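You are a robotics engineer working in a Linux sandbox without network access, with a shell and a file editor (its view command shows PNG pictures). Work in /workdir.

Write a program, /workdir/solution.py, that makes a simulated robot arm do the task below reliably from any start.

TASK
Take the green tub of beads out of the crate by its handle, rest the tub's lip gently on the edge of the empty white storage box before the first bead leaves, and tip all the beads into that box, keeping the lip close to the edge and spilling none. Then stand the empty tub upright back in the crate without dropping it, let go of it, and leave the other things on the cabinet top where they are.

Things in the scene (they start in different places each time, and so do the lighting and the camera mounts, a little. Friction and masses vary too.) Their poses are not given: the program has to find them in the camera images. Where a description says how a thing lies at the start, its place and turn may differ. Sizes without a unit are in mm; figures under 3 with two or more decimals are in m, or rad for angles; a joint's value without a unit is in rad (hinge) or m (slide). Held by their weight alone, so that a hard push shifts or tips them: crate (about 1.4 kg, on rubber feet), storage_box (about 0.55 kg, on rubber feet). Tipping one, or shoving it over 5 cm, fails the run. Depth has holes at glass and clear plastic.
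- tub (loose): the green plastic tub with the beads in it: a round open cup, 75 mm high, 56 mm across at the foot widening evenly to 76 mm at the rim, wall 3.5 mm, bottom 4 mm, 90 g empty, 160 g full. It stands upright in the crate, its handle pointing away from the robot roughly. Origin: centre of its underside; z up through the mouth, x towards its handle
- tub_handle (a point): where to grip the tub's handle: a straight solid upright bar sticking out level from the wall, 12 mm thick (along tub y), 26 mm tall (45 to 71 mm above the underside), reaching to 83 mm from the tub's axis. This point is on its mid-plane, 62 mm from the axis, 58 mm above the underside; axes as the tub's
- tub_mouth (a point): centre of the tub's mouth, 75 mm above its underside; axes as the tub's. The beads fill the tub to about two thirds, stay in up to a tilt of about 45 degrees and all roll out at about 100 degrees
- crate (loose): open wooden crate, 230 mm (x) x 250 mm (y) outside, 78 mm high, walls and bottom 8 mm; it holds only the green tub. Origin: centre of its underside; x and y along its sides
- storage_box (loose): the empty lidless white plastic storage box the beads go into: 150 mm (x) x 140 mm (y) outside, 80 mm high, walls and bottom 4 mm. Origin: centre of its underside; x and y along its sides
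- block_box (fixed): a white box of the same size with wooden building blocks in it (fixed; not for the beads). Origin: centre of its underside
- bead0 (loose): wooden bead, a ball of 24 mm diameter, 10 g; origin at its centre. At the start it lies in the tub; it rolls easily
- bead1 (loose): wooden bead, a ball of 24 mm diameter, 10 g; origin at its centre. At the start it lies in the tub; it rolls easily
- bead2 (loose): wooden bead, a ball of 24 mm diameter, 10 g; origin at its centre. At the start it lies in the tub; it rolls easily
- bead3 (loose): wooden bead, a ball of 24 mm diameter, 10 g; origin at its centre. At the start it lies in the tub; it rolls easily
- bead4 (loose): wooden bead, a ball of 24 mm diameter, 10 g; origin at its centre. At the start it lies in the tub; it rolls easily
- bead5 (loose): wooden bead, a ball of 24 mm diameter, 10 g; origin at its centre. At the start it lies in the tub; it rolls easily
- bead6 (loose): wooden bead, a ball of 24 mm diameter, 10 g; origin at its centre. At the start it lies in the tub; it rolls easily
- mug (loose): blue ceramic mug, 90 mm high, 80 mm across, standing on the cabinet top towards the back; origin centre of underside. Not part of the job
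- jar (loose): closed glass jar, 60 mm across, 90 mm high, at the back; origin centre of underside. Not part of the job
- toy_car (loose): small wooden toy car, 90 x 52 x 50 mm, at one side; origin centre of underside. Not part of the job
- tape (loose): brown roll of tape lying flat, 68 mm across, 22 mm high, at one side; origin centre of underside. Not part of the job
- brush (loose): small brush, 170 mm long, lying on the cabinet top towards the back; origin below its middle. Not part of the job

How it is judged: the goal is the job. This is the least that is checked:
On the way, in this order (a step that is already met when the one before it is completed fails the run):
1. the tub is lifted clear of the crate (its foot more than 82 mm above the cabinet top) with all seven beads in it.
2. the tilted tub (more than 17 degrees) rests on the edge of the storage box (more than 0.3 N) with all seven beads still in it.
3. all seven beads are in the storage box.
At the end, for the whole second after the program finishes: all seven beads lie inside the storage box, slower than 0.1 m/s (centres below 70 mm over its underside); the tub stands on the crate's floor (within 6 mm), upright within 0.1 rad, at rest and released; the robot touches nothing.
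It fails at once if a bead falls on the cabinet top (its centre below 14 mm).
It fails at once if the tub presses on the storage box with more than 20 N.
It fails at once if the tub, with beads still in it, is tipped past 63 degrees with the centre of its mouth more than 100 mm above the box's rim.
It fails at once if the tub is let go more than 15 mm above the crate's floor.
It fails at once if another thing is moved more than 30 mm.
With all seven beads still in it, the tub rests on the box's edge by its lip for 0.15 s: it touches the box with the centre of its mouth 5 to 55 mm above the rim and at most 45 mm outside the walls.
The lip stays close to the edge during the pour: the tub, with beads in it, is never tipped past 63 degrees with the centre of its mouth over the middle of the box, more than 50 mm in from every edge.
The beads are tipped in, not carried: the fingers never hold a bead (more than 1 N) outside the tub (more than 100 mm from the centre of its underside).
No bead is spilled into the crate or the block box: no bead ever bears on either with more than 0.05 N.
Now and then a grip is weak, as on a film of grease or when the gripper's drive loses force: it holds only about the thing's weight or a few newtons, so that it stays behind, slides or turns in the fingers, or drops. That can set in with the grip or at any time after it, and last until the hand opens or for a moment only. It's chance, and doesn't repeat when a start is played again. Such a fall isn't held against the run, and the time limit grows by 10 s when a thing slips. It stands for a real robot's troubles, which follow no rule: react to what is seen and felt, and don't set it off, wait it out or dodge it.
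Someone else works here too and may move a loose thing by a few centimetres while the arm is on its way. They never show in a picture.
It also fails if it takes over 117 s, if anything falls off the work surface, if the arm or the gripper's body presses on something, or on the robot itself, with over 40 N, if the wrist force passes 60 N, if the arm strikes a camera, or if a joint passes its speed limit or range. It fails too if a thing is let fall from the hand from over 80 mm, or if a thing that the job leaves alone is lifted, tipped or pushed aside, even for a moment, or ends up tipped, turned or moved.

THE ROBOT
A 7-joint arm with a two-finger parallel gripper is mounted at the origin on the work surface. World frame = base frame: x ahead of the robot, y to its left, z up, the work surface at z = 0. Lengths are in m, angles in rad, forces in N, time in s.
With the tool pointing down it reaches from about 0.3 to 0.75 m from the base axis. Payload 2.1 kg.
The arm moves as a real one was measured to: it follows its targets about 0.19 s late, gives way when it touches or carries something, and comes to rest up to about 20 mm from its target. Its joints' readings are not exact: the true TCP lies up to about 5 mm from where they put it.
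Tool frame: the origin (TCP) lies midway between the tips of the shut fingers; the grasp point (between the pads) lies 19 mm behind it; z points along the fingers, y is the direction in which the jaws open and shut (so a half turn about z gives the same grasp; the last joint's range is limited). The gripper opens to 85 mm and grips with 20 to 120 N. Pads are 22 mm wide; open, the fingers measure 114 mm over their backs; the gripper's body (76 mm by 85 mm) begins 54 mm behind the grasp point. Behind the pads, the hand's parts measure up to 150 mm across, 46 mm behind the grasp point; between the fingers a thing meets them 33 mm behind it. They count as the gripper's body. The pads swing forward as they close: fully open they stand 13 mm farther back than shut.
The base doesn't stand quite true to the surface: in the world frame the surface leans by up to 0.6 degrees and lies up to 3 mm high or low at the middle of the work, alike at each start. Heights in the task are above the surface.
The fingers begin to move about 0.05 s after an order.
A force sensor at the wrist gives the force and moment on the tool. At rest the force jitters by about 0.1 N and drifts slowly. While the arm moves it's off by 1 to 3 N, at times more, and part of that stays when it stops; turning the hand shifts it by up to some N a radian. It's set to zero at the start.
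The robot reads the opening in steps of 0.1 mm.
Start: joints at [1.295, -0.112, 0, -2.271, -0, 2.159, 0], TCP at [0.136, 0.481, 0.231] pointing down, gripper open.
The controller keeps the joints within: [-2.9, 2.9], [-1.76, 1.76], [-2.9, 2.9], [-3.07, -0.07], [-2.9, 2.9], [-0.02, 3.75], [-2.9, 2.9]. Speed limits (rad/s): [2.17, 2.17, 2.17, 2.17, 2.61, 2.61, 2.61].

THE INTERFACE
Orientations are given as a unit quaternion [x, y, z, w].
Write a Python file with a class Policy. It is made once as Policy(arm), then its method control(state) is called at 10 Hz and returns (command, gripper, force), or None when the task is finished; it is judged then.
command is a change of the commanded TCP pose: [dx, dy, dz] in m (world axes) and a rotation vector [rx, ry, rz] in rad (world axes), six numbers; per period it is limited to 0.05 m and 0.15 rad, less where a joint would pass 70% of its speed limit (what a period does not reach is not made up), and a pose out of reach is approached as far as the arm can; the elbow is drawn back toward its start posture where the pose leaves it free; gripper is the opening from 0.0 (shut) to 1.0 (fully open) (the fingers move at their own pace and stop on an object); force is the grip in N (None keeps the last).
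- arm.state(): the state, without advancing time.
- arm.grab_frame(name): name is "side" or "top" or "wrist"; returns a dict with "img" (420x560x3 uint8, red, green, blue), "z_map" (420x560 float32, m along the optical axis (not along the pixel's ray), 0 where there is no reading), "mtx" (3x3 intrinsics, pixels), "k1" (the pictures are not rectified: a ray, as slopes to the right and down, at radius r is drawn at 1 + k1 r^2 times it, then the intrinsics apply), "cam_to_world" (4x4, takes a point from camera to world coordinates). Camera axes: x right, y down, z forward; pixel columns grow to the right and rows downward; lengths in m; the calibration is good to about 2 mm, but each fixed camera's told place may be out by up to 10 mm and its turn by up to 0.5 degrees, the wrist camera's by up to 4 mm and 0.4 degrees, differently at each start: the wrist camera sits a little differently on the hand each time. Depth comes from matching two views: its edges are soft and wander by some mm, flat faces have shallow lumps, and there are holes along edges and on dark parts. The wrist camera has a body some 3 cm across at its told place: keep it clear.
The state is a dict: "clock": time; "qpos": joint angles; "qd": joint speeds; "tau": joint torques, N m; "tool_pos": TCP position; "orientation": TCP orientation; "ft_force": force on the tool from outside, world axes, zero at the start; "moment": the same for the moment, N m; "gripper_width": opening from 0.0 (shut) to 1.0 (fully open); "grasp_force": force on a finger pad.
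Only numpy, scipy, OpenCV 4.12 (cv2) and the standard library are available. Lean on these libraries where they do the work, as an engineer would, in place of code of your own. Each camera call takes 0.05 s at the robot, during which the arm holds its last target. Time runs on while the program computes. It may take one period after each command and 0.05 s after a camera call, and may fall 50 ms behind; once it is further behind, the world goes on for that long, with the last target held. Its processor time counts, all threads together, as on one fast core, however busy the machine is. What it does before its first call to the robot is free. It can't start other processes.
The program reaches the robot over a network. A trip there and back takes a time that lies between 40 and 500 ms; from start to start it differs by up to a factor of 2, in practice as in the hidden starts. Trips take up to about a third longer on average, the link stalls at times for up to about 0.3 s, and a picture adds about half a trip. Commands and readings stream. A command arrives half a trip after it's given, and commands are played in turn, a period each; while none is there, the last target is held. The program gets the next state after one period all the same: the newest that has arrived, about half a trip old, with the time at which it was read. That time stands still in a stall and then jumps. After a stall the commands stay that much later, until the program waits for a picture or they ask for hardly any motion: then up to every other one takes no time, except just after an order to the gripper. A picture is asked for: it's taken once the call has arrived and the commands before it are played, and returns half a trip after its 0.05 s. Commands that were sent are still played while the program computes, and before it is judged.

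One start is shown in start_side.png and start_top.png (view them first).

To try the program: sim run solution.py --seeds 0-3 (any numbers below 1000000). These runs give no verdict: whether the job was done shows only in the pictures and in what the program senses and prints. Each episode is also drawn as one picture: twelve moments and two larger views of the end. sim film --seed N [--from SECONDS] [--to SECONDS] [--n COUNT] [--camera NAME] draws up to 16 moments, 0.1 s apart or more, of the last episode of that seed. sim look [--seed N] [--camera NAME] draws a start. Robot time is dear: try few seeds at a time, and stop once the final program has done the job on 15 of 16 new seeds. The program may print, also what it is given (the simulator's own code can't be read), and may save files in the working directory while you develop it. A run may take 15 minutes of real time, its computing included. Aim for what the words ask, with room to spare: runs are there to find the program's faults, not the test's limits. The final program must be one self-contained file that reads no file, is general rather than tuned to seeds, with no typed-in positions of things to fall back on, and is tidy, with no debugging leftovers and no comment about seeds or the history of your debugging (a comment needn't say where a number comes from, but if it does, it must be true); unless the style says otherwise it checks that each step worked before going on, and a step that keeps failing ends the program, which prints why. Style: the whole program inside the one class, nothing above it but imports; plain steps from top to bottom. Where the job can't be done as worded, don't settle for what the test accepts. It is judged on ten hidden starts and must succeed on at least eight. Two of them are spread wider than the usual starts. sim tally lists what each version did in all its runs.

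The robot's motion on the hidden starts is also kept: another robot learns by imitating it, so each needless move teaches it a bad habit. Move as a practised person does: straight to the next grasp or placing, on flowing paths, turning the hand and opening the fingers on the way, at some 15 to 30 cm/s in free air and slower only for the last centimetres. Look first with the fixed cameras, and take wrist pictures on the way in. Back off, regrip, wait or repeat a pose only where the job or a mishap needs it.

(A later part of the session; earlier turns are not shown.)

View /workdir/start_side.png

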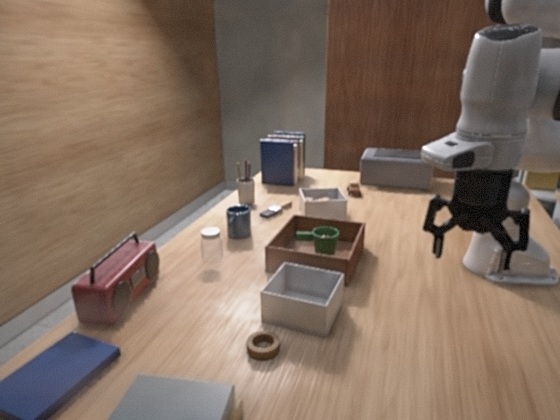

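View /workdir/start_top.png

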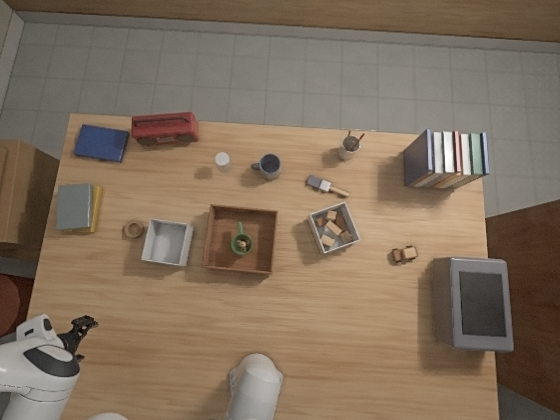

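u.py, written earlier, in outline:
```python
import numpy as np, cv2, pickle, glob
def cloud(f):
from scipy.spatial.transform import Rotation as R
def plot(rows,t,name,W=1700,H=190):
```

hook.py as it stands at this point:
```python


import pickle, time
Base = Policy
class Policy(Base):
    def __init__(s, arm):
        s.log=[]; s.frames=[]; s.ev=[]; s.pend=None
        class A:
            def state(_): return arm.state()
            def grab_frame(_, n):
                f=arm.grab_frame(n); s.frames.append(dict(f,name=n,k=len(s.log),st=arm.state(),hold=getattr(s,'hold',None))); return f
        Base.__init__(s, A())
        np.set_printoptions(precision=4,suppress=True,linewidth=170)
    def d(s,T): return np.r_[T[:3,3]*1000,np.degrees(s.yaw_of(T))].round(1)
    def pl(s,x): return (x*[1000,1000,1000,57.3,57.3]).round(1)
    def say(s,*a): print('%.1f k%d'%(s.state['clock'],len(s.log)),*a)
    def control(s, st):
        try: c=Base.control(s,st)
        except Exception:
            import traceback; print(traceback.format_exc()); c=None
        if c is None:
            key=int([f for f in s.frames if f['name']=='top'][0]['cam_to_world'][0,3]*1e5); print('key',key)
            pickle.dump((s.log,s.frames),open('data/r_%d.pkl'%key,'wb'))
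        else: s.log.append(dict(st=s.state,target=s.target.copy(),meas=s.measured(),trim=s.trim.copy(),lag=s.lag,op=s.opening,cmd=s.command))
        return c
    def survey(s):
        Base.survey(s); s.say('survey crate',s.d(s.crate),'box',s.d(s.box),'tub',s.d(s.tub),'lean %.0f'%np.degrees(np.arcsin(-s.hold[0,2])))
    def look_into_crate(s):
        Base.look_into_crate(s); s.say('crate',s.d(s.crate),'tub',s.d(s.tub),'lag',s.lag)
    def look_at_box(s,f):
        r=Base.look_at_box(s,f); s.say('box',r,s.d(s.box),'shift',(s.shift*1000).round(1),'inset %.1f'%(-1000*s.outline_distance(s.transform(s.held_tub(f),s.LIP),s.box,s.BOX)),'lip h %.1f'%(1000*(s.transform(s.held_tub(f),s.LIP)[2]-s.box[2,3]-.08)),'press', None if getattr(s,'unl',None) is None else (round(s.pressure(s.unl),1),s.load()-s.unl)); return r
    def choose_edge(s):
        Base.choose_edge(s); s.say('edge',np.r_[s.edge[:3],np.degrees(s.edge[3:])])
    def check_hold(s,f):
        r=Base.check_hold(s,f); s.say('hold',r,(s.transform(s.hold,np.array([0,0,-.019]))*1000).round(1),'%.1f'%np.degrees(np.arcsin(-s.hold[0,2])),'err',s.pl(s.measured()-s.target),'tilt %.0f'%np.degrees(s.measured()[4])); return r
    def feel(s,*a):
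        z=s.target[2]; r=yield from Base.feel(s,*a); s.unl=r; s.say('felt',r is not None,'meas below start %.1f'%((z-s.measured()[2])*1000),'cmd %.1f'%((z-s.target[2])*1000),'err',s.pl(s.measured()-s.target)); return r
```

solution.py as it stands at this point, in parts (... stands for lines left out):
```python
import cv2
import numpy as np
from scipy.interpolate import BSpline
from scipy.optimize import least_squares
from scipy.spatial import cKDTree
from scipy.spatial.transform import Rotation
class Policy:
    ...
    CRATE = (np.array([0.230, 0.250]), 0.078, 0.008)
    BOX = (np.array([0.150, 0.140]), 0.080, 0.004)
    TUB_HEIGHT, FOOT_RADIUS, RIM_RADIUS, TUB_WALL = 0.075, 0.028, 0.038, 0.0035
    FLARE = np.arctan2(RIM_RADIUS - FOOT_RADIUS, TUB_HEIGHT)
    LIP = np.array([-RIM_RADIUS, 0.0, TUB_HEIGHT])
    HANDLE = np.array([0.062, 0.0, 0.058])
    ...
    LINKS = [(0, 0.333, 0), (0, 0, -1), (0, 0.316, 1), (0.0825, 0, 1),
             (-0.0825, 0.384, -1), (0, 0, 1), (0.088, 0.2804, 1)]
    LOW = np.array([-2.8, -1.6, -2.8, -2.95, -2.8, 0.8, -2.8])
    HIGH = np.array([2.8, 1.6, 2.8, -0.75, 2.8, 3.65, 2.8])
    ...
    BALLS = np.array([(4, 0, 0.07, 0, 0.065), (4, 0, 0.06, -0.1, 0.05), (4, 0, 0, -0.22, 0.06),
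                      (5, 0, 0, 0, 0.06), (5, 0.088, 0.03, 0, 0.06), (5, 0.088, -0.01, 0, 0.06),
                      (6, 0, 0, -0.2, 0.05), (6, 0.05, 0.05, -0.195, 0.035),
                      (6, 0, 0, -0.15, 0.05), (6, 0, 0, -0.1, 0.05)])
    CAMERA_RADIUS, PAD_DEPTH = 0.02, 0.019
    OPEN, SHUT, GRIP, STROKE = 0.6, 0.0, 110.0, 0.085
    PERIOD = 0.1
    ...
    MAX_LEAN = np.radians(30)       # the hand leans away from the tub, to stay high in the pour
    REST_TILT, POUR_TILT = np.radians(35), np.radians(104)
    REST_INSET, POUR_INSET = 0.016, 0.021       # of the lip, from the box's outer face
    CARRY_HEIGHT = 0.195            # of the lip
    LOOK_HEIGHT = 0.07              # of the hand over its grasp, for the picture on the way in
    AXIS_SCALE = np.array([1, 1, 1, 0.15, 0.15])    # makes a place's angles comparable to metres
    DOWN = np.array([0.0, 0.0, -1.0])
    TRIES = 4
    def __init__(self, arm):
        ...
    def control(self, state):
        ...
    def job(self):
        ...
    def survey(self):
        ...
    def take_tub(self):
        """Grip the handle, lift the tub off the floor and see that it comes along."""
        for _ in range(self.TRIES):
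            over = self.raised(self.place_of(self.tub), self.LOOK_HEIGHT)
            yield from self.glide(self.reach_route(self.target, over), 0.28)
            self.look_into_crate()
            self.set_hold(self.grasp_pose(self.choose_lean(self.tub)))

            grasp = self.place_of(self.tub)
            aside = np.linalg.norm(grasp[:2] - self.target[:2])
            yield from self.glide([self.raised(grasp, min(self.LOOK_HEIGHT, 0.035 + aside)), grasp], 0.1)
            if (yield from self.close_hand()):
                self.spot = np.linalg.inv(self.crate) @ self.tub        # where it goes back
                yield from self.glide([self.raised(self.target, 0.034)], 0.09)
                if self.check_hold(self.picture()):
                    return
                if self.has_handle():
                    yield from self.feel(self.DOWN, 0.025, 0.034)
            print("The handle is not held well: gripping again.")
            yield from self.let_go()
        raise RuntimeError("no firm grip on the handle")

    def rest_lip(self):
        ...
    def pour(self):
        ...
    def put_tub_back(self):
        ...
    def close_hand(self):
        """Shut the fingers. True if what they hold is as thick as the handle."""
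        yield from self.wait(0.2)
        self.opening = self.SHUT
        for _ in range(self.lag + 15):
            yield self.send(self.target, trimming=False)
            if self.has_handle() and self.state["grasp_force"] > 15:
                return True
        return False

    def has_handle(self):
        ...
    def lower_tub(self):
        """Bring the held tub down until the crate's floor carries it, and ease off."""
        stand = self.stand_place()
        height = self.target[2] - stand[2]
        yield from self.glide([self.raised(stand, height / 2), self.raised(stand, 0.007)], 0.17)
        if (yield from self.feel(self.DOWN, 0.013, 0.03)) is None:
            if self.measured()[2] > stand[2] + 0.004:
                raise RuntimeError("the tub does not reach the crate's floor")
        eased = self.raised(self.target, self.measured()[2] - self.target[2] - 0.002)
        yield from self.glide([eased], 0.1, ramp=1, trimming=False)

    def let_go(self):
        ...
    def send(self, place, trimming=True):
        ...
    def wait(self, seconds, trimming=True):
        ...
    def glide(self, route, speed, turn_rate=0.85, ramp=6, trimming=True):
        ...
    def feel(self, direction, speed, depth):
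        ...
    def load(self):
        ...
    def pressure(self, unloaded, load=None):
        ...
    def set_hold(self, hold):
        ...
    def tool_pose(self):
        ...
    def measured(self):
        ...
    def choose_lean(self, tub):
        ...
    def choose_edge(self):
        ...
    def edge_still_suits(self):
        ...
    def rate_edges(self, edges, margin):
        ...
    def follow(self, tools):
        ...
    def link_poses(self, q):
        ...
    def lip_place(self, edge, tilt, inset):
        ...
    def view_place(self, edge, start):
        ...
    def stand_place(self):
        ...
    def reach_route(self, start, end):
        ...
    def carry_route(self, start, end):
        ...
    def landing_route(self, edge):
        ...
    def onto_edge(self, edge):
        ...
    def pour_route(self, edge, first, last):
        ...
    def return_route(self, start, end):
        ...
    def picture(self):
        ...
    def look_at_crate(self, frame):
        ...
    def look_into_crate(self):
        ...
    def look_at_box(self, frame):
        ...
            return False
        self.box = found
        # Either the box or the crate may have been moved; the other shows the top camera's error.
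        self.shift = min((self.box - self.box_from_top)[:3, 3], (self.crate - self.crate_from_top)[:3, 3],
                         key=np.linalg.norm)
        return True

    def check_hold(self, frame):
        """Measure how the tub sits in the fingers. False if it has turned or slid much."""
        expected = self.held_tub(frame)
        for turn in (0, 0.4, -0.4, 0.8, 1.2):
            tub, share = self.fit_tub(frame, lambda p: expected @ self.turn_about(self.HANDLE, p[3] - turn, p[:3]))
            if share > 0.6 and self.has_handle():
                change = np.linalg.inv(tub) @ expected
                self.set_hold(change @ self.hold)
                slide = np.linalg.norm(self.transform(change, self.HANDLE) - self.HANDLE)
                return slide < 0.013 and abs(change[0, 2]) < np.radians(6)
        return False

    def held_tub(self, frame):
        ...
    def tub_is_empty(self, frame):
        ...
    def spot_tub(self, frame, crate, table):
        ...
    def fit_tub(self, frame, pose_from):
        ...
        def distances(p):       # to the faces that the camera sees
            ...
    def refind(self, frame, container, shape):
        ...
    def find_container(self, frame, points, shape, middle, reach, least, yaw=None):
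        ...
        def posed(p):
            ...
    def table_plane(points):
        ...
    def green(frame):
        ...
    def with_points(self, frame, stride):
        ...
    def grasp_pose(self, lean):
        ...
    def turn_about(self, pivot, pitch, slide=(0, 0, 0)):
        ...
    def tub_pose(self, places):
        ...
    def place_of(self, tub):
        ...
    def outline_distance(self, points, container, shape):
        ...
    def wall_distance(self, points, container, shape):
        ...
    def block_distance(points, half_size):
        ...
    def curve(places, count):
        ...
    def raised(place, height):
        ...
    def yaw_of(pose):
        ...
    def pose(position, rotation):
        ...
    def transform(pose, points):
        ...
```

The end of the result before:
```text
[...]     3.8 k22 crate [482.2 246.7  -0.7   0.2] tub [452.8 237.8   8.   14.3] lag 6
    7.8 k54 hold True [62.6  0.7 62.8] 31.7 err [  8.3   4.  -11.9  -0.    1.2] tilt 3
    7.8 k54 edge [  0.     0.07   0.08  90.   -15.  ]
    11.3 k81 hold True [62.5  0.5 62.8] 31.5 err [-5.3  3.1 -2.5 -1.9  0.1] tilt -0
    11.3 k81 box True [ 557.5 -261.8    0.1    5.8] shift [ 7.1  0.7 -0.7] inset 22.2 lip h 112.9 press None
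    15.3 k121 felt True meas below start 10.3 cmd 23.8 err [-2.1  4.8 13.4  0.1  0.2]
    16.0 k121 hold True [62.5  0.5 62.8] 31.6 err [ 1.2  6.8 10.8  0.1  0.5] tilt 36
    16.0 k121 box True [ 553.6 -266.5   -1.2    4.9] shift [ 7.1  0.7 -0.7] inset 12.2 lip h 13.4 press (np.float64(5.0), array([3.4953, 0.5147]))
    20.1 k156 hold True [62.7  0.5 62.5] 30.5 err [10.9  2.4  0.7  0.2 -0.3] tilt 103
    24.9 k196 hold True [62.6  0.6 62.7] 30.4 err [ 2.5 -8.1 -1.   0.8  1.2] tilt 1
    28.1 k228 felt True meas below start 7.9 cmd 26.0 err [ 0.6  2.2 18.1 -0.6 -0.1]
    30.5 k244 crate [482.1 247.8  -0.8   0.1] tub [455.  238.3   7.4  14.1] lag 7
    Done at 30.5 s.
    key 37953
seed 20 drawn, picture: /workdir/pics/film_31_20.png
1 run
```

```bash
cd /workdir; sed -i 's/self.DOWN, 0.013, 0.03/self.DOWN, 0.011, 0.03/' solution.py; python3 - <<'E'
from u import *
log,fr=pickle.load(open('data/r_37953.pkl','rb'));print([(round(l['st']['gripper_width']*85,1),round(l['st']['grasp_force'],1)) for l in log[42:64]])
E
cat solution.py hook.py > dev_weak.py; cat >> dev_weak.py <<'E'
    n=0
    def close_hand(s):
        r=yield from Base.close_hand(s); s.n+=1
        if s.n<=2: s.opening=[0,.146,.16][s.n]
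        return r
E
sim run dev_weak.py --seeds 21;  sim film --seed 19 --from 18 --to 23 --n 8 --camera side
```

```text
[(48.5, 0.0), (32.9, 0.0), (15.4, 0.0), (10.0, 107.5), (10.0, 107.4), (10.0, 107.5), (10.0, 107.6), (10.0, 107.7), (10.0, 107.5), (11.3, 44.5), (11.8, 9.9), (11.8, 9.8), (11.8, 7.5), (11.8, 7.5), (11.8, 7.5), (11.8, 7.5), (11.8, 7.5), (11.8, 7.5), (11.8, 7.5), (11.8, 7.4), (11.8, 7.4), (11.8, 7.4)]
seed 21: ran (47.94 s, 0.6 s of it while the program computed)
  peaks (forces smoothed over 0.04 s; joint_speed as a share of its limit): {'wrist_N': 6.41, 'joint_speed': 0.41}
  printed:
    0.0 k0 survey crate [ 438.6 -194.1    0.    -5.1] box [430.  341.7   0.   -4. ] tub [ 414.3 -182.9    8.   -20.7] lean 30
    5.0 k35 crate [ 430.5 -209.8   -5.    -5. ] tub [ 405.3 -200.1    3.   -17.8] lag 5
    8.9 k67 hold False [67.9 -0.4 83.4] 29.4 err [ 7.6 -4.1 -6.1  0.3  1.3] tilt 1
    10.2 k80 felt False meas below start 14.3 cmd 32.5 err [-4.4  2.  18.2 -0.  -0.5]
    The handle is not held well: gripping again.
    12.8 k100 crate [ 431.3 -208.9   -5.4   -5. ] tub [ 407.6 -202.     2.3  -16.5] lag 6
    16.7 k133 hold False [67.6 -0.2 82.7] 29.8 err [ 5.9 -1.6 -6.6 -0.2  1.2] tilt 1
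    18.0 k146 felt False meas below start 16.6 cmd 32.5 err [-3.4  1.7 15.9 -0.1 -0.6]
    The handle is not held well: gripping again.
    20.6 k166 crate [ 431.4 -208.7   -5.4   -5.1] tub [ 407.8 -202.7    2.1  -17.7] lag 6
    24.5 k200 hold True [60.3  0.2 62.2] 31.4 err [ 5.2 -4.4 -9.9  0.4  1.2] tilt 3
    24.5 k200 edge [  0.075   0.      0.08    0.    -30.   ]
    28.1 k229 hold True [60.2  0.2 62.3] 31.4 err [-12.   -8.   -0.7   0.8   0.7] tilt 1
    28.1 k229 box True [424.6 329.8  -1.8  -5.2] shift [ -5.4 -11.8  -1.8] inset 39.1 lip h 116.7 press None
    31.8 k265 felt True meas below start 9.7 cmd 19.6 err [ 6.7  0.2 10.  -0.   0.4]
    32.3 k265 hold True [60.2  0.2 62.2] 31.4 err [ 7.9 -0.   7.6 -0.   0.8] tilt 36
    32.3 k265 box True [423.  333.2  -0.2  -4.2] shift [-7.  -8.4 -0.2] inset 12.0 lip h 18.0 press (np.float64(3.6), array([2.5171, 0.3712]))
    36.4 k300 hold True [60.4  0.8 62.3] 29.9 err [ 0.5 -2.8  0.8 -0.4  0. ] tilt 103
    41.1 k342 hold True [60.4  0.7 62.4] 30.0 err [ 2.1 10.1 -0.4 -0.8  1.8] tilt 2
    44.3 k374 felt True meas below start 6.5 cmd 22.0 err [ 0.2 -2.4 15.5  0.6  0.1]
    46.5 k390 crate [ 431.3 -208.8   -5.5   -5. ] tub [ 408.9 -205.5    2.6  -17.6] lag 5
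    Done at 46.5 s.
    key 37882
seed 21 drawn, picture: /workdir/pics/film_32_21.png
1 run
picture: /workdir/pics/part_2_19.png
```

View /workdir/pics/part_2_19.png

```bash
cd /workdir; python3 - <<'E'
s=open('solution.py').read()
def rep(a,b):
    global s
    assert s.count(a)==1,(a,s.count(a)); s=s.replace(a,b)
rep("if self.check_hold(self.picture()):","if self.check_hold(self.picture(), slack=0.012):")
rep('''    def check_hold(self, frame):
        """Measure how the tub sits in the fingers. False if it has turned or slid much."""''','''    def check_hold(self, frame, slack=0.005):
        """Measure how the tub sits in the fingers. False if it has turned or slid, or the grip is feeble."""''')
rep("return slide < 0.013 and abs(change[0, 2]) < np.radians(6)","return slide < slack and abs(change[0, 2]) < np.radians(6) and self.grips_firmly()")
rep('''if self.has_handle() and self.state["grasp_force"] > 15:''','if self.grips_firmly():')
rep('''< 0.016

''','''< 0.016

    def grips_firmly(self):
        return self.has_handle() and self.state["grasp_force"] > 15

''')
open('solution.py','w').write(s)
E
sed -i 's/def check_hold(s,f):/def check_hold(s,f,**k):/; s/Base.check_hold(s,f)/Base.check_hold(s,f,**k)/' hook.py; awk 'length>120{print FILENAME": "FNR}' solution.py; cat solution.py
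```

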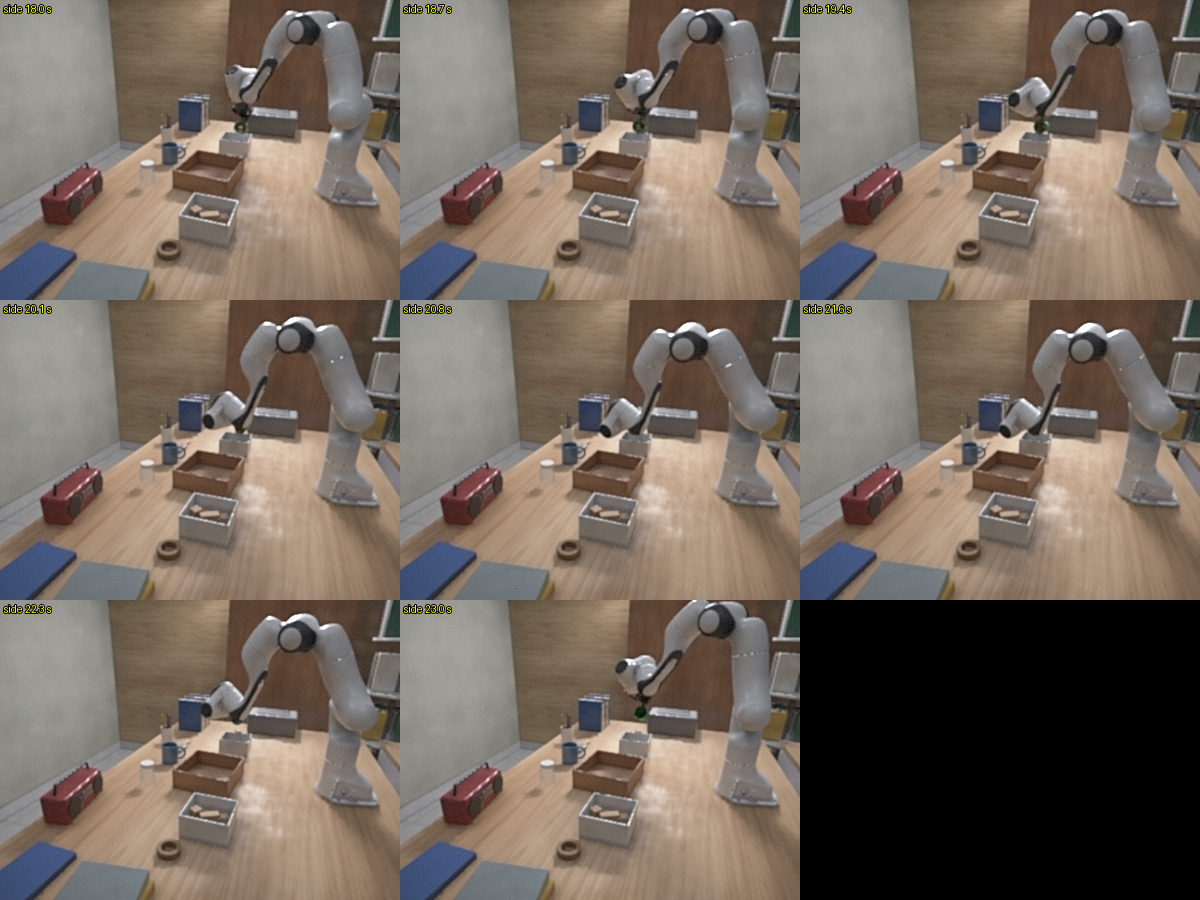

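```text
solution.py: 586
solution.py: 628
solution.py: 630
import cv2
import numpy as np
from scipy.interpolate import BSpline
from scipy.optimize import least_squares
from scipy.spatial import cKDTree
from scipy.spatial.transform import Rotation


class Policy:
    """Tips the beads from the tub into the storage box and stands the tub back in the crate.

    Motions are written as "places" of the tub: [x, y, z of its lip, yaw, tilt]. The lip is
    the point of the rim opposite the handle, and tilt tips the tub over it. `self.hold` is
    the pose of the tool in the tub's frame (while the hand is empty: the pose it will have).
    """

    # The things. A container is (outer size in x and y, height, wall thickness).
    CRATE = (np.array([0.230, 0.250]), 0.078, 0.008)
    BOX = (np.array([0.150, 0.140]), 0.080, 0.004)
    TUB_HEIGHT, FOOT_RADIUS, RIM_RADIUS, TUB_WALL = 0.075, 0.028, 0.038, 0.0035
    FLARE = np.arctan2(RIM_RADIUS - FOOT_RADIUS, TUB_HEIGHT)
    LIP = np.array([-RIM_RADIUS, 0.0, TUB_HEIGHT])
    HANDLE = np.array([0.062, 0.0, 0.058])

    # The robot. LINKS holds modified Denavit-Hartenberg rows (a, d, alpha in quarter turns).
    LINKS = [(0, 0.333, 0), (0, 0, -1), (0, 0.316, 1), (0.0825, 0, 1),
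             (-0.0825, 0.384, -1), (0, 0, 1), (0.088, 0.2804, 1)]
    LOW = np.array([-2.8, -1.6, -2.8, -2.95, -2.8, 0.8, -2.8])
    HIGH = np.array([2.8, 1.6, 2.8, -0.75, 2.8, 3.65, 2.8])
    # Balls that cover the forearm, wrist and hand: (link index, x, y, z, radius).
    BALLS = np.array([(4, 0, 0.07, 0, 0.065), (4, 0, 0.06, -0.1, 0.05), (4, 0, 0, -0.22, 0.06),
                      (5, 0, 0, 0, 0.06), (5, 0.088, 0.03, 0, 0.06), (5, 0.088, -0.01, 0, 0.06),
                      (6, 0, 0, -0.2, 0.05), (6, 0.05, 0.05, -0.195, 0.035),
                      (6, 0, 0, -0.15, 0.05), (6, 0, 0, -0.1, 0.05)])
    CAMERA_RADIUS, PAD_DEPTH = 0.02, 0.019
    OPEN, SHUT, GRIP, STROKE = 0.6, 0.0, 110.0, 0.085
    PERIOD = 0.1

    # The method.
    MAX_LEAN = np.radians(30)       # the hand leans away from the tub, to stay high in the pour
    REST_TILT, POUR_TILT = np.radians(35), np.radians(104)
    REST_INSET, POUR_INSET = 0.016, 0.021       # of the lip, from the box's outer face
    CARRY_HEIGHT = 0.195            # of the lip
    LOOK_HEIGHT = 0.07              # of the hand over its grasp, for the picture on the way in
    AXIS_SCALE = np.array([1, 1, 1, 0.15, 0.15])    # makes a place's angles comparable to metres
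    DOWN = np.array([0.0, 0.0, -1.0])
    TRIES = 4

    def __init__(self, arm):
        self.arm = arm
        self.state = None
        self.opening = self.OPEN
        self.trim = np.zeros(5)         # added to each target to cancel sag and joint friction
        self.lag = 6                    # periods from a command to the reading of its effect
        self.trimmed_at = 0.0
        self.shift = np.zeros(3)        # the top camera's error, as the wrist camera shows it
        self.steps = self.job()

    def control(self, state):
        self.state = state
        try:
            return next(self.steps, None)
        except RuntimeError as why:
            print(f"Stopped at {state['clock']:.1f} s: {why}")
            return None

    # ------------------------------------------------------------------ the job

    def job(self):
        self.survey()
        for _ in range(self.TRIES):
            yield from self.take_tub()
            emptied = (yield from self.rest_lip()) and (yield from self.pour())
            yield from self.put_tub_back()
            if emptied:
                print(f"Done at {self.state['clock']:.1f} s.")
                return
        raise RuntimeError("the tub could not be emptied")

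    def survey(self):
        """Find the crate, the tub, the empty box and all that is in the way, from above."""
        self.command = self.tool_pose()
        self.posture = np.array(self.state["qpos"])
        self.mount = np.linalg.inv(self.command) @ self.arm.grab_frame("wrist")["cam_to_world"]
        frame = self.with_points(self.arm.grab_frame("top"), 1)
        x, y, z = frame["points"].transpose(2, 0, 1)
        seen = frame["z_map"] > 0
        robot = cv2.dilate((seen & (x < 0.3) & (y > -0.2) & (z > 0.17)).astype(np.uint8), np.ones((11, 11))) > 0
        points = frame["points"][seen & ~robot & (x > 0.15) & (x < 1.05) & (abs(y) < 0.9) & (abs(z) < 0.3)]
        plane = self.table_plane(points[(points[:, 0] < 0.8) & (abs(points[:, 1]) < 0.55)])
        points[:, 2] -= points[:, :2] @ plane[:2] + plane[2]

        middle, reach = np.array([0.52, 0.0]), np.array([0.27, 0.55])
        self.crate = self.find_container(frame, points, self.CRATE, middle, reach, 0.3)
        if self.crate is None:
            raise RuntimeError("the crate is not to be seen")
        points = points[self.outline_distance(points, self.crate, self.CRATE) > 0.02]
        self.box = self.find_container(frame, points, self.BOX, middle, reach, 0.3)
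        if self.box is None:
            raise RuntimeError("the empty box is not to be seen")
        self.tub = self.spot_tub(frame, self.crate, plane @ [*self.crate[:2, 3], 1])
        self.crate_from_top, self.box_from_top = self.crate, self.box

        others = points[(points[:, 2] > 0.02) & (self.outline_distance(points, self.crate, self.CRATE) > 0.03)
                        & (self.outline_distance(points, self.box, self.BOX) > 0.025)]
        thin_walls = (others[:, 2] > 0.04) & (others[:, 2] < 0.09)      # these read too low
        others[thin_walls, 2] = 0.09
        self.obstacles = cKDTree(np.vstack([others * [1, 1, k] for k in (1, 0.8, 0.6, 0.4)]))

        self.set_hold(self.grasp_pose(self.choose_lean(self.tub)))

    def take_tub(self):
        """Grip the handle, lift the tub off the floor and see that it comes along."""
        for _ in range(self.TRIES):
            over = self.raised(self.place_of(self.tub), self.LOOK_HEIGHT)
            yield from self.glide(self.reach_route(self.target, over), 0.28)
            self.look_into_crate()
            self.set_hold(self.grasp_pose(self.choose_lean(self.tub)))

            grasp = self.place_of(self.tub)
            aside = np.linalg.norm(grasp[:2] - self.target[:2])
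            yield from self.glide([self.raised(grasp, min(self.LOOK_HEIGHT, 0.035 + aside)), grasp], 0.1)
            if (yield from self.close_hand()):
                self.spot = np.linalg.inv(self.crate) @ self.tub        # where it goes back
                yield from self.glide([self.raised(self.target, 0.034)], 0.09)
                if self.check_hold(self.picture(), slack=0.012):
                    return
                if self.has_handle():
                    yield from self.feel(self.DOWN, 0.025, 0.034)
            print("The handle is not held well: gripping again.")
            yield from self.let_go()
        raise RuntimeError("no firm grip on the handle")

    def rest_lip(self):
        """Carry the tub to the box and lay its lip on the edge. False if the tub slips."""
        self.choose_edge()
        needs_view = True
        for _ in range(2 * self.TRIES):
            if needs_view:
                view = self.view_place(self.edge, self.target)
                yield from self.glide(self.carry_route(self.target, view), 0.25)
                frame = self.picture()
                if not self.check_hold(frame):
                    return False
                if not self.look_at_box(frame):
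                    raise RuntimeError("the box is not near where it was")
                needs_view = not self.edge_still_suits()
                continue

            yield from self.glide(self.landing_route(self.edge), 0.17, 0.7)
            unloaded = yield from self.feel(self.onto_edge(self.edge), 0.011, 0.03)
            frame = self.picture()
            if not self.check_hold(frame):
                return False
            seen = self.look_at_box(frame)
            suits = self.edge_still_suits()
            inset = -self.outline_distance(self.transform(self.held_tub(frame), self.LIP), self.box, self.BOX)
            if suits and unloaded is not None and self.pressure(unloaded) > 1.3 and 0.003 < inset < 0.026:
                return True
            print("The lip is not resting on the edge: laying it down again.")
            needs_view = not (seen and suits)
        raise RuntimeError("the lip could not be laid on the box's edge")

    def pour(self):
        """Tip the tub about its lip until it is empty. False if beads stay in it."""
        end = self.POUR_TILT
        yield from self.glide(self.pour_route(self.edge, self.REST_TILT + 0.15, end), 0.15, 0.45)
        for _ in range(3):
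            yield from self.wait(0.3)
            frame = self.picture()
            self.check_hold(frame)
            if self.tub_is_empty(frame):
                return True
            print("Beads are left in the tub: tipping further.")
            end += np.radians(7)
            yield from self.glide(self.pour_route(self.edge, self.target[4], end), 0.15, 0.45)
        return False

    def put_tub_back(self):
        """Right the tub, carry it to its spot in the crate, stand it there and let go."""
        over = self.stand_place()
        over[2] = self.CARRY_HEIGHT
        yield from self.glide(self.return_route(self.target, over), 0.25, 0.75)
        frame = self.picture()
        self.check_hold(frame)
        self.look_at_crate(frame)
        if self.has_handle():
            yield from self.lower_tub()
        else:
            print("The tub has dropped out of the fingers.")
        yield from self.let_go()
        self.look_into_crate()

    def close_hand(self):
        """Shut the fingers. True if what they hold is as thick as the handle."""
        yield from self.wait(0.2)
        self.opening = self.SHUT
        for _ in range(self.lag + 15):
            yield self.send(self.target, trimming=False)
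            if self.grips_firmly():
                return True
        return False

    def has_handle(self):
        return 0.007 < self.state["gripper_width"] * self.STROKE < 0.016

    def grips_firmly(self):
        return self.has_handle() and self.state["grasp_force"] > 15

    def lower_tub(self):
        """Bring the held tub down until the crate's floor carries it, and ease off."""
        stand = self.stand_place()
        height = self.target[2] - stand[2]
        yield from self.glide([self.raised(stand, height / 2), self.raised(stand, 0.007)], 0.17)
        if (yield from self.feel(self.DOWN, 0.011, 0.03)) is None:
            if self.measured()[2] > stand[2] + 0.004:
                raise RuntimeError("the tub does not reach the crate's floor")
        eased = self.raised(self.target, self.measured()[2] - self.target[2] - 0.002)
        yield from self.glide([eased], 0.1, ramp=1, trimming=False)

    def let_go(self):
        """Open the fingers and draw the hand up, clear of the tub."""
        self.opening = self.OPEN
        yield from self.wait(0.4, False)
        yield from self.glide([self.raised(self.target, self.LOOK_HEIGHT + 0.005)], 0.18)

    # ------------------------------------------------------------------ moving

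    def send(self, place, trimming=True):
        """The command for one period. Errors along the recent path are lag and are left alone."""
        if trimming and self.state["clock"] > self.trimmed_at:
            recent = np.array([self.history[max(-k, -len(self.history))]
                               for k in range(max(self.lag - 2, 1), self.lag + 3)])
            errors = np.linspace(recent[:-1], recent[1:], 12).reshape(-1, 5) - self.measured()
            error = errors[np.linalg.norm(errors * self.AXIS_SCALE, axis=1).argmin()]
            limit = 0.008 / self.AXIS_SCALE
            gain = 0.11 if np.linalg.norm((recent[0] - recent[-1]) * self.AXIS_SCALE) < 0.036 else 0.02
            self.trim = np.clip(self.trim + gain * np.multiply(trimming, np.clip(error, -limit, limit)),
                                -2.5 * limit, 2.5 * limit)
        self.trimmed_at = self.state["clock"]
        self.target = np.array(place)
        self.history.append(self.target)
        last, self.command = self.command, self.tub_pose(self.target + self.trim) @ self.hold
        turn = Rotation.from_matrix(self.command[:3, :3] @ last[:3, :3].T).as_rotvec()
        return np.r_[self.command[:3, 3] - last[:3, 3], turn], self.opening, self.GRIP

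    def wait(self, seconds, trimming=True):
        for _ in range(round(seconds / self.PERIOD)):
            yield self.send(self.target, trimming)

    def glide(self, route, speed, turn_rate=0.85, ramp=6, trimming=True):
        """Follow a smooth curve past the route's places to its last one, easing in and out."""
        path = self.curve([self.target, *route], 200)
        hand = (self.tub_pose(path) @ self.hold)[:, :3, 3]
        step = np.diff(path, axis=0)
        times = np.r_[0, np.cumsum(1e-9 + np.max([np.linalg.norm(step[:, :3], axis=1) / speed,
                                                  np.linalg.norm(np.diff(hand, axis=0), axis=1) / speed,
                                                  np.linalg.norm(step[:, 3:], axis=1) / turn_rate], axis=0))]
        pace = np.convolve(np.ones(int(np.ceil(times[-1] / self.PERIOD))), np.hanning(ramp + 2)[1:-1])
        for t in np.cumsum(pace) / pace.sum() * times[-1]:
            yield self.send([np.interp(t, times, column) for column in path.T], trimming)

    def feel(self, direction, speed, depth):
        """Creep on until something bears the tub. Gives the load felt before that, or None."""
        start, loads = self.target, []
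        for k in range(int(depth / speed / self.PERIOD)):
            arrived = np.linalg.norm(((self.measured() - start) * self.AXIS_SCALE)[2:]) < 0.005
            if (loads or arrived or k > self.lag + 4) and self.state["clock"] > self.trimmed_at:
                loads.append(self.load())
            if len(loads) > 4:
                unloaded = np.median(loads[:-2][-12:], axis=0)
                if min(self.pressure(unloaded, load) for load in loads[-2:]) > 1.1:
                    return unloaded
            yield self.send(self.target + np.r_[direction * speed * self.PERIOD, 0, 0], [1, 1, 0, 1, 1])
        return None

    def load(self):
        """The upward force, and the moment about the jaws' axis."""
        return np.array([self.state["ft_force"][2], self.tool_pose()[:3, 1] @ self.state["moment"]])

    def pressure(self, unloaded, load=None):
        """About the force on the tub, in N. The moment is the steadier of the two readings."""
        force, moment = (self.load() if load is None else load) - unloaded
        return 0.7 * force + abs(moment) / 0.2

    def set_hold(self, hold):
        """Take a new pose of the tool on the tub, without moving the hand."""
        self.hold = hold
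        self.target = self.place_of(self.command @ np.linalg.inv(hold)) - self.trim
        self.history = [self.target]

    def tool_pose(self):
        return self.pose(self.state["tool_pos"], Rotation.from_quat(self.state["orientation"]))
< truncated lines 297-454 >
...), self.raised(near, 0.03), near]

    def onto_edge(self, edge):
        """Down and a little inward, so that the sloping wall does not slide off the edge."""
        bearing = edge[3] + self.yaw_of(self.box)
        return np.array([-0.35 * np.cos(bearing), -0.35 * np.sin(bearing), -0.94])

    def pour_route(self, edge, first, last):
        """Places that keep the lip just over the edge and the camera clear of the far wall."""
        tilts = np.linspace(first, last, 10)
        insets = np.interp(tilts, [self.REST_TILT, self.REST_TILT + 0.4], [self.REST_INSET, self.POUR_INSET])
        route = self.lip_place(edge, tilts, insets)
        camera = (self.tub_pose(route) @ self.hold @ self.mount)[:, 2, 3]
        lowest = self.box[2, 3] + self.BOX[1] + self.CAMERA_RADIUS + 0.018
        route[:, 2] += np.maximum(0.004, lowest - camera)
        return route

    def return_route(self, start, end):
        """Right the tub while it rises off the edge, then across."""
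        if start[4] < 1.0:
            return self.carry_route(start, end)
        rising = np.r_[start[:2], start[2] + 0.05, start[3], 1.1]
        top = np.r_[start[:2], self.CARRY_HEIGHT, start[3], 0.55]
        across = (top + end) / 2
        across[2], across[4] = self.CARRY_HEIGHT + 0.01, 0.1
        return [rising, top, across, end]

    # ------------------------------------------------------------------ seeing

    def picture(self):
        """A wrist picture. The wait for it tells how late the readings are."""
        frame = self.arm.grab_frame("wrist")
        before, self.state = self.state["clock"], self.arm.state()
        self.lag = round(0.4 * self.lag + 0.6 * np.clip((self.state["clock"] - before) / self.PERIOD, 3, 10))
        self.history = [self.target]
        self.trimmed_at = self.state["clock"]
        return self.with_points(frame, 2)

    def look_at_crate(self, frame):
        self.crate = self.refind(frame, self.crate, self.CRATE)
        if self.crate is None:
            raise RuntimeError("the crate is not near where it was")

    def look_into_crate(self):
        """Measure the crate and the tub that stands in it."""
        frame = self.picture()
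        self.look_at_crate(frame)
        guess = self.spot_tub(frame, self.crate, self.crate[2, 3])
        self.tub, share = self.fit_tub(frame, lambda p: guess @ self.pose(p[:3], Rotation.from_euler("z", p[3])))
        if share < 0.55 or abs(self.tub[2, 3] - guess[2, 3]) > 0.008:
            raise RuntimeError("the tub does not stand upright in the crate")

    def look_at_box(self, frame):
        """Measure the box. False if too little of it is in the picture."""
        found = self.refind(frame, self.box, self.BOX)
        if found is None:
            return False
        self.box = found
        # Either the box or the crate may have been moved; the other shows the top camera's error.
        self.shift = min((self.box - self.box_from_top)[:3, 3], (self.crate - self.crate_from_top)[:3, 3],
                         key=np.linalg.norm)
        return True

    def check_hold(self, frame, slack=0.005):
        """Measure how the tub sits in the fingers. False if it has turned or slid, or the grip is feeble."""
        expected = self.held_tub(frame)
        for turn in (0, 0.4, -0.4, 0.8, 1.2):
            tub, share = self.fit_tub(frame, lambda p: expected @ self.turn_about(self.HANDLE, p[3] - turn, p[:3]))
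            if share > 0.6 and self.has_handle():
                change = np.linalg.inv(tub) @ expected
                self.set_hold(change @ self.hold)
                slide = np.linalg.norm(self.transform(change, self.HANDLE) - self.HANDLE)
                return slide < slack and abs(change[0, 2]) < np.radians(6) and self.grips_firmly()
        return False

    def held_tub(self, frame):
        return frame["cam_to_world"] @ np.linalg.inv(self.hold @ self.mount)

    def tub_is_empty(self, frame):
        x, y, z = self.transform(np.linalg.inv(self.held_tub(frame)), frame["points"][frame["z_map"] > 0]).T
        hollow = np.hypot(x, y) < self.FOOT_RADIUS + z * np.tan(self.FLARE) - self.TUB_WALL - 0.006
        return np.sum(hollow & (z > 0.014) & (z < self.TUB_HEIGHT)) < 60

    def spot_tub(self, frame, crate, table):
        """The standing tub's rough pose, from its outline: it is greener than the crate round it."""
        camera = frame["cam_to_world"][:3, 3]
        inside = (frame["z_map"] > 0) & (self.outline_distance(frame["points"], crate, self.CRATE) < -0.012)
        points, colours = frame["points"][inside], frame["img"][inside].astype(float)
        greenness, height = colours[:, 1] / (colours[:, 0] + 1), points[:, 2] - table
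        rays = points[(greenness > np.median(greenness) + 0.2) & (height > 0.02) & (height < 0.095)] - camera
        rim = table + self.CRATE[2] + self.TUB_HEIGHT - 0.005
        points = camera[:2] + rays[:, :2] * (rim - camera[2]) / rays[:, 2:]
        if len(points) < 40:
            raise RuntimeError("no green tub is to be seen in the crate")
        points = points[::len(points) // 600 + 1]
        trials = np.median(points, axis=0) + np.mgrid[-12:13, -12:13].reshape(2, -1).T * 0.003
        radii = np.linalg.norm(points - trials[:, None], axis=2)
        centre = trials[np.exp(-((radii - 0.031) / 0.008) ** 2).sum(axis=1).argmax()]
        radii = np.linalg.norm(points - centre, axis=1)
        handle = points[(radii > 0.05) & (radii < 0.09)] - centre
        if len(handle) < 4:
            raise RuntimeError("the tub's handle is not to be seen")
        x, y = np.median(handle, axis=0)
        return self.pose([*centre, crate[2, 3] + self.CRATE[2]], Rotation.from_euler("z", np.arctan2(y, x)))

    def fit_tub(self, frame, pose_from):
        """Fit the tub's shape to the green points by four numbers. Gives its pose and the share that fit."""
        points = frame["points"][self.green(frame) & (frame["z_map"] > 0)]
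        points = points[np.linalg.norm(points - self.transform(pose_from(np.zeros(4)), self.HANDLE), axis=1) < 0.13]
        if len(points) < 200:
            return None, 0.0
        points = points[::len(points) // 900 + 1]

        def distances(p):       # to the faces that the camera sees
            local = self.transform(np.linalg.inv(pose_from(p)), points)
            radius, z = np.hypot(local[:, 0], local[:, 1]), local[:, 2]
            off_wall = radius - self.FOOT_RADIUS - z * np.tan(self.FLARE) + self.TUB_WALL
            wall = self.block_distance(np.c_[off_wall, z - self.TUB_HEIGHT / 2], [0, self.TUB_HEIGHT / 2])
            rim = self.block_distance(np.c_[off_wall - self.TUB_WALL / 2, z - self.TUB_HEIGHT], [self.TUB_WALL / 2, 0])
            bottom = self.block_distance(np.c_[radius, z - 0.004], [self.FOOT_RADIUS - self.TUB_WALL, 0])
            handle = self.block_distance(local - [0.06, 0, 0.071], [0.023, 0.006, 0])
            return np.min([wall, rim, bottom, handle], axis=0)

        p = np.zeros(4)
        for scale in (0.005, 0.0015):
            p = least_squares(distances, p, loss="cauchy", f_scale=scale, x_scale=[1, 1, 1, 15],
                              ftol=1e-3, max_nfev=20).x
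        return pose_from(p), np.mean(abs(distances(p)) < 0.002)

    def refind(self, frame, container, shape):
        """Measure a container in a wrist picture, near where it was. None if it is not seen."""
        local = self.transform(np.linalg.inv(self.held_tub(frame)), frame["points"])
        tub = self.green(frame) | (np.hypot(local[..., 0], local[..., 1]) < self.RIM_RADIUS) & (local[..., 2] > 0)
        points = frame["points"][(frame["z_map"] > 0) & (cv2.dilate(tub.astype(np.uint8), np.ones((5, 5))) == 0)]
        points = points[self.outline_distance(points, container, shape) < 0.08]
        found = self.find_container(frame, points, shape, container[:2, 3], np.full(2, 0.065), 0.15, self.yaw_of(container))
        if found is None:
            return None
        floor = points[abs(points[:, 2]) < 0.022]
        depth = self.outline_distance(floor, found, shape)
        found[2, 3] = np.median((floor[:, 2] - shape[2] * (depth < 0))[abs(depth) > 0.015])
        return found

    def find_container(self, frame, points, shape, middle, reach, least, yaw=None):
        """Match walls round an empty floor to the points, within `reach` of `middle`."""
        size, height, wall = shape
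        camera, cell = frame["cam_to_world"][:3, 3], 0.004
        points = points[(points[:, 2] > 0.028) & (points[:, 2] < height + 0.012)]
        half = int(np.linalg.norm(size) / 2 / cell) + 3
        cells = np.round(reach / cell).astype(int) + half
        index = np.round((points[:, :2] - middle) / cell).astype(int) + cells
        index = index[((index >= 0) & (index <= 2 * cells)).all(axis=1)]
        grid = np.zeros(2 * cells + 1, np.float32)
        grid[tuple(index.T)] = 1
        grid = cv2.GaussianBlur(cv2.dilate(grid, np.ones((2, 2))), (3, 3), 0)
        offsets = np.dstack([*np.mgrid[-half:half + 1, -half:half + 1] * cell, np.zeros((2 * half + 1,) * 2)])

        # Where little of the walls is in view, the nearest of the matches wins.
        astray = np.hypot(*np.meshgrid(*(np.linspace(-1, 1, 2 * (n - half) + 1) for n in cells), indexing="ij"))
        best, start = least, None
        for angle in np.radians(np.arange(-48, 49, 4)) if yaw is None else yaw + np.radians(np.arange(-21, 22, 3)):
            depth = self.outline_distance(offsets, self.pose([0, 0, 0], Rotation.from_euler("z", angle)), shape)
            walls, floor = abs(depth + wall / 2) < cell, (depth < -0.018) & (depth > -0.055)
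            template = walls / walls.sum() - floor / floor.sum()
            scores = cv2.matchTemplate(grid, template.astype(np.float32), cv2.TM_CCORR) - 0.03 * astray
            if scores.max() > best:
                at = np.array(np.unravel_index(scores.argmax(), scores.shape))
                best, start = scores.max(), np.r_[middle + (at + half - cells) * cell, angle]
        if start is None:
            return None

        def posed(p):
            return self.pose([*p[:2], 0], Rotation.from_euler("z", p[2]))

        points = points[abs(self.outline_distance(points, posed(start), shape) + wall / 2) < 0.012]
        points = points[::len(points) // 1500 + 1]
        nearer = points + 0.002 * (camera - points)
        from_inside = self.outline_distance(nearer, posed(start), shape) < self.outline_distance(points, posed(start), shape)
        face = np.where(points[:, 2] > np.percentile(points[:, 2], 98) - 0.004, wall / 2, wall * from_inside)
        fit = least_squares(lambda p: np.r_[self.outline_distance(points, posed(p), shape) + face, p[:2] - start[:2]], start,
                            loss="cauchy", f_scale=0.002, x_scale=[1, 1, 10], ftol=1e-3, max_nfev=15)
        return posed(fit.x)

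    @staticmethod
    def table_plane(points):
        """Slopes along x and y, and height at the origin, of the surface under the things."""
        terms, table = np.c_[points[:, :2], np.ones(len(points))], abs(points[:, 2]) < 0.03
        for band in (0.015, 0.008, 0.006):
            plane = np.linalg.lstsq(terms[table], points[table, 2])[0]
            table = abs(points[:, 2] - terms @ plane) < band
        return plane

    @staticmethod
    def green(frame):
        red, green, blue = frame["img"].astype(np.float32).transpose(2, 0, 1)
        return (green > 1.1 * red + 2) & (green > 1.15 * blue + 2)

    def with_points(self, frame, stride):
        """The frame thinned to every `stride`th pixel, with the world point that each pixel shows."""
        rows, columns = frame["z_map"].shape
        pixels = np.dstack(np.meshgrid(np.arange(0, columns, stride), np.arange(0, rows, stride))).astype(np.float32)
        slopes = cv2.undistortPoints(pixels.reshape(-1, 1, 2), frame["mtx"], np.array([frame["k1"], 0, 0, 0]))
        depth = frame["z_map"][::stride, ::stride]
        local = np.dstack([slopes.reshape(pixels.shape) * depth[..., None], depth])
        return {**frame, "img": frame["img"][::stride, ::stride], "z_map": depth,
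                "points": self.transform(frame["cam_to_world"], local)}

    # ------------------------------------------------------------------ geometry

    def grasp_pose(self, lean):
        """The tool's pose in the tub's frame, with the pads on the handle and the camera over the tub."""
        turn = Rotation.from_euler("xy", [np.pi, lean])
        return self.pose(self.HANDLE + turn.apply([0, 0, self.PAD_DEPTH]), turn)

    def turn_about(self, pivot, pitch, slide=(0, 0, 0)):
        turn = Rotation.from_euler("y", pitch)
        return self.pose(np.add(pivot, slide) - turn.apply(pivot), turn)

    def tub_pose(self, places):
        flat = np.reshape(places, (-1, 5))
        turns = Rotation.from_euler("yz", np.c_[-flat[:, 4], flat[:, 3]])
        poses = np.tile(np.eye(4), (len(flat), 1, 1))
        poses[:, :3, :3], poses[:, :3, 3] = turns.as_matrix(), flat[:, :3] - turns.apply(self.LIP)
        return poses.reshape(*np.shape(places)[:-1], 4, 4)

    def place_of(self, tub):
        return np.r_[self.transform(tub, self.LIP), self.yaw_of(tub), np.arctan2(tub[2, 0], tub[2, 2])]

    def outline_distance(self, points, container, shape):
        """Level distance from a container's outer outline, negative inside it."""
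        return self.block_distance(self.transform(np.linalg.inv(container), points)[..., :2], shape[0] / 2)

    def wall_distance(self, points, container, shape):
        _, height, wall = shape
        across = self.outline_distance(points, container, shape) + wall / 2
        return self.block_distance(np.stack([across, points[..., 2] - container[2, 3]], -1), [wall / 2, height])

    @staticmethod
    def block_distance(points, half_size):
        """Signed distance from a rectangle or cuboid centred on the origin."""
        beyond = abs(points) - half_size
        return np.linalg.norm(np.maximum(beyond, 0), axis=-1) + np.minimum(beyond.max(axis=-1), 0)

    @staticmethod
    def curve(places, count):
        """Points of the spline that starts and ends at the outer places and rounds off the others."""
        degree = min(2, len(places) - 1)
        knots = np.r_[[0] * degree, np.linspace(0, 1, len(places) - degree + 1), [1] * degree]
        return BSpline(knots, np.array(places), degree)(np.linspace(0, 1, count))

    @staticmethod
    def raised(place, height):
        return place + [0, 0, height, 0, 0]

    @staticmethod
    def yaw_of(pose):
        return np.arctan2(-pose[0, 1], pose[1, 1])

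    @staticmethod
    def pose(position, rotation):
        pose = np.eye(4)
        pose[:3, :3], pose[:3, 3] = rotation.as_matrix(), position
        return pose

    @staticmethod
    def transform(pose, points):
        if pose.ndim == 2:
            return points @ pose[:3, :3].T + pose[:3, 3]
        return (pose[..., :3, :3] @ points[..., None])[..., 0] + pose[..., :3, 3]
```

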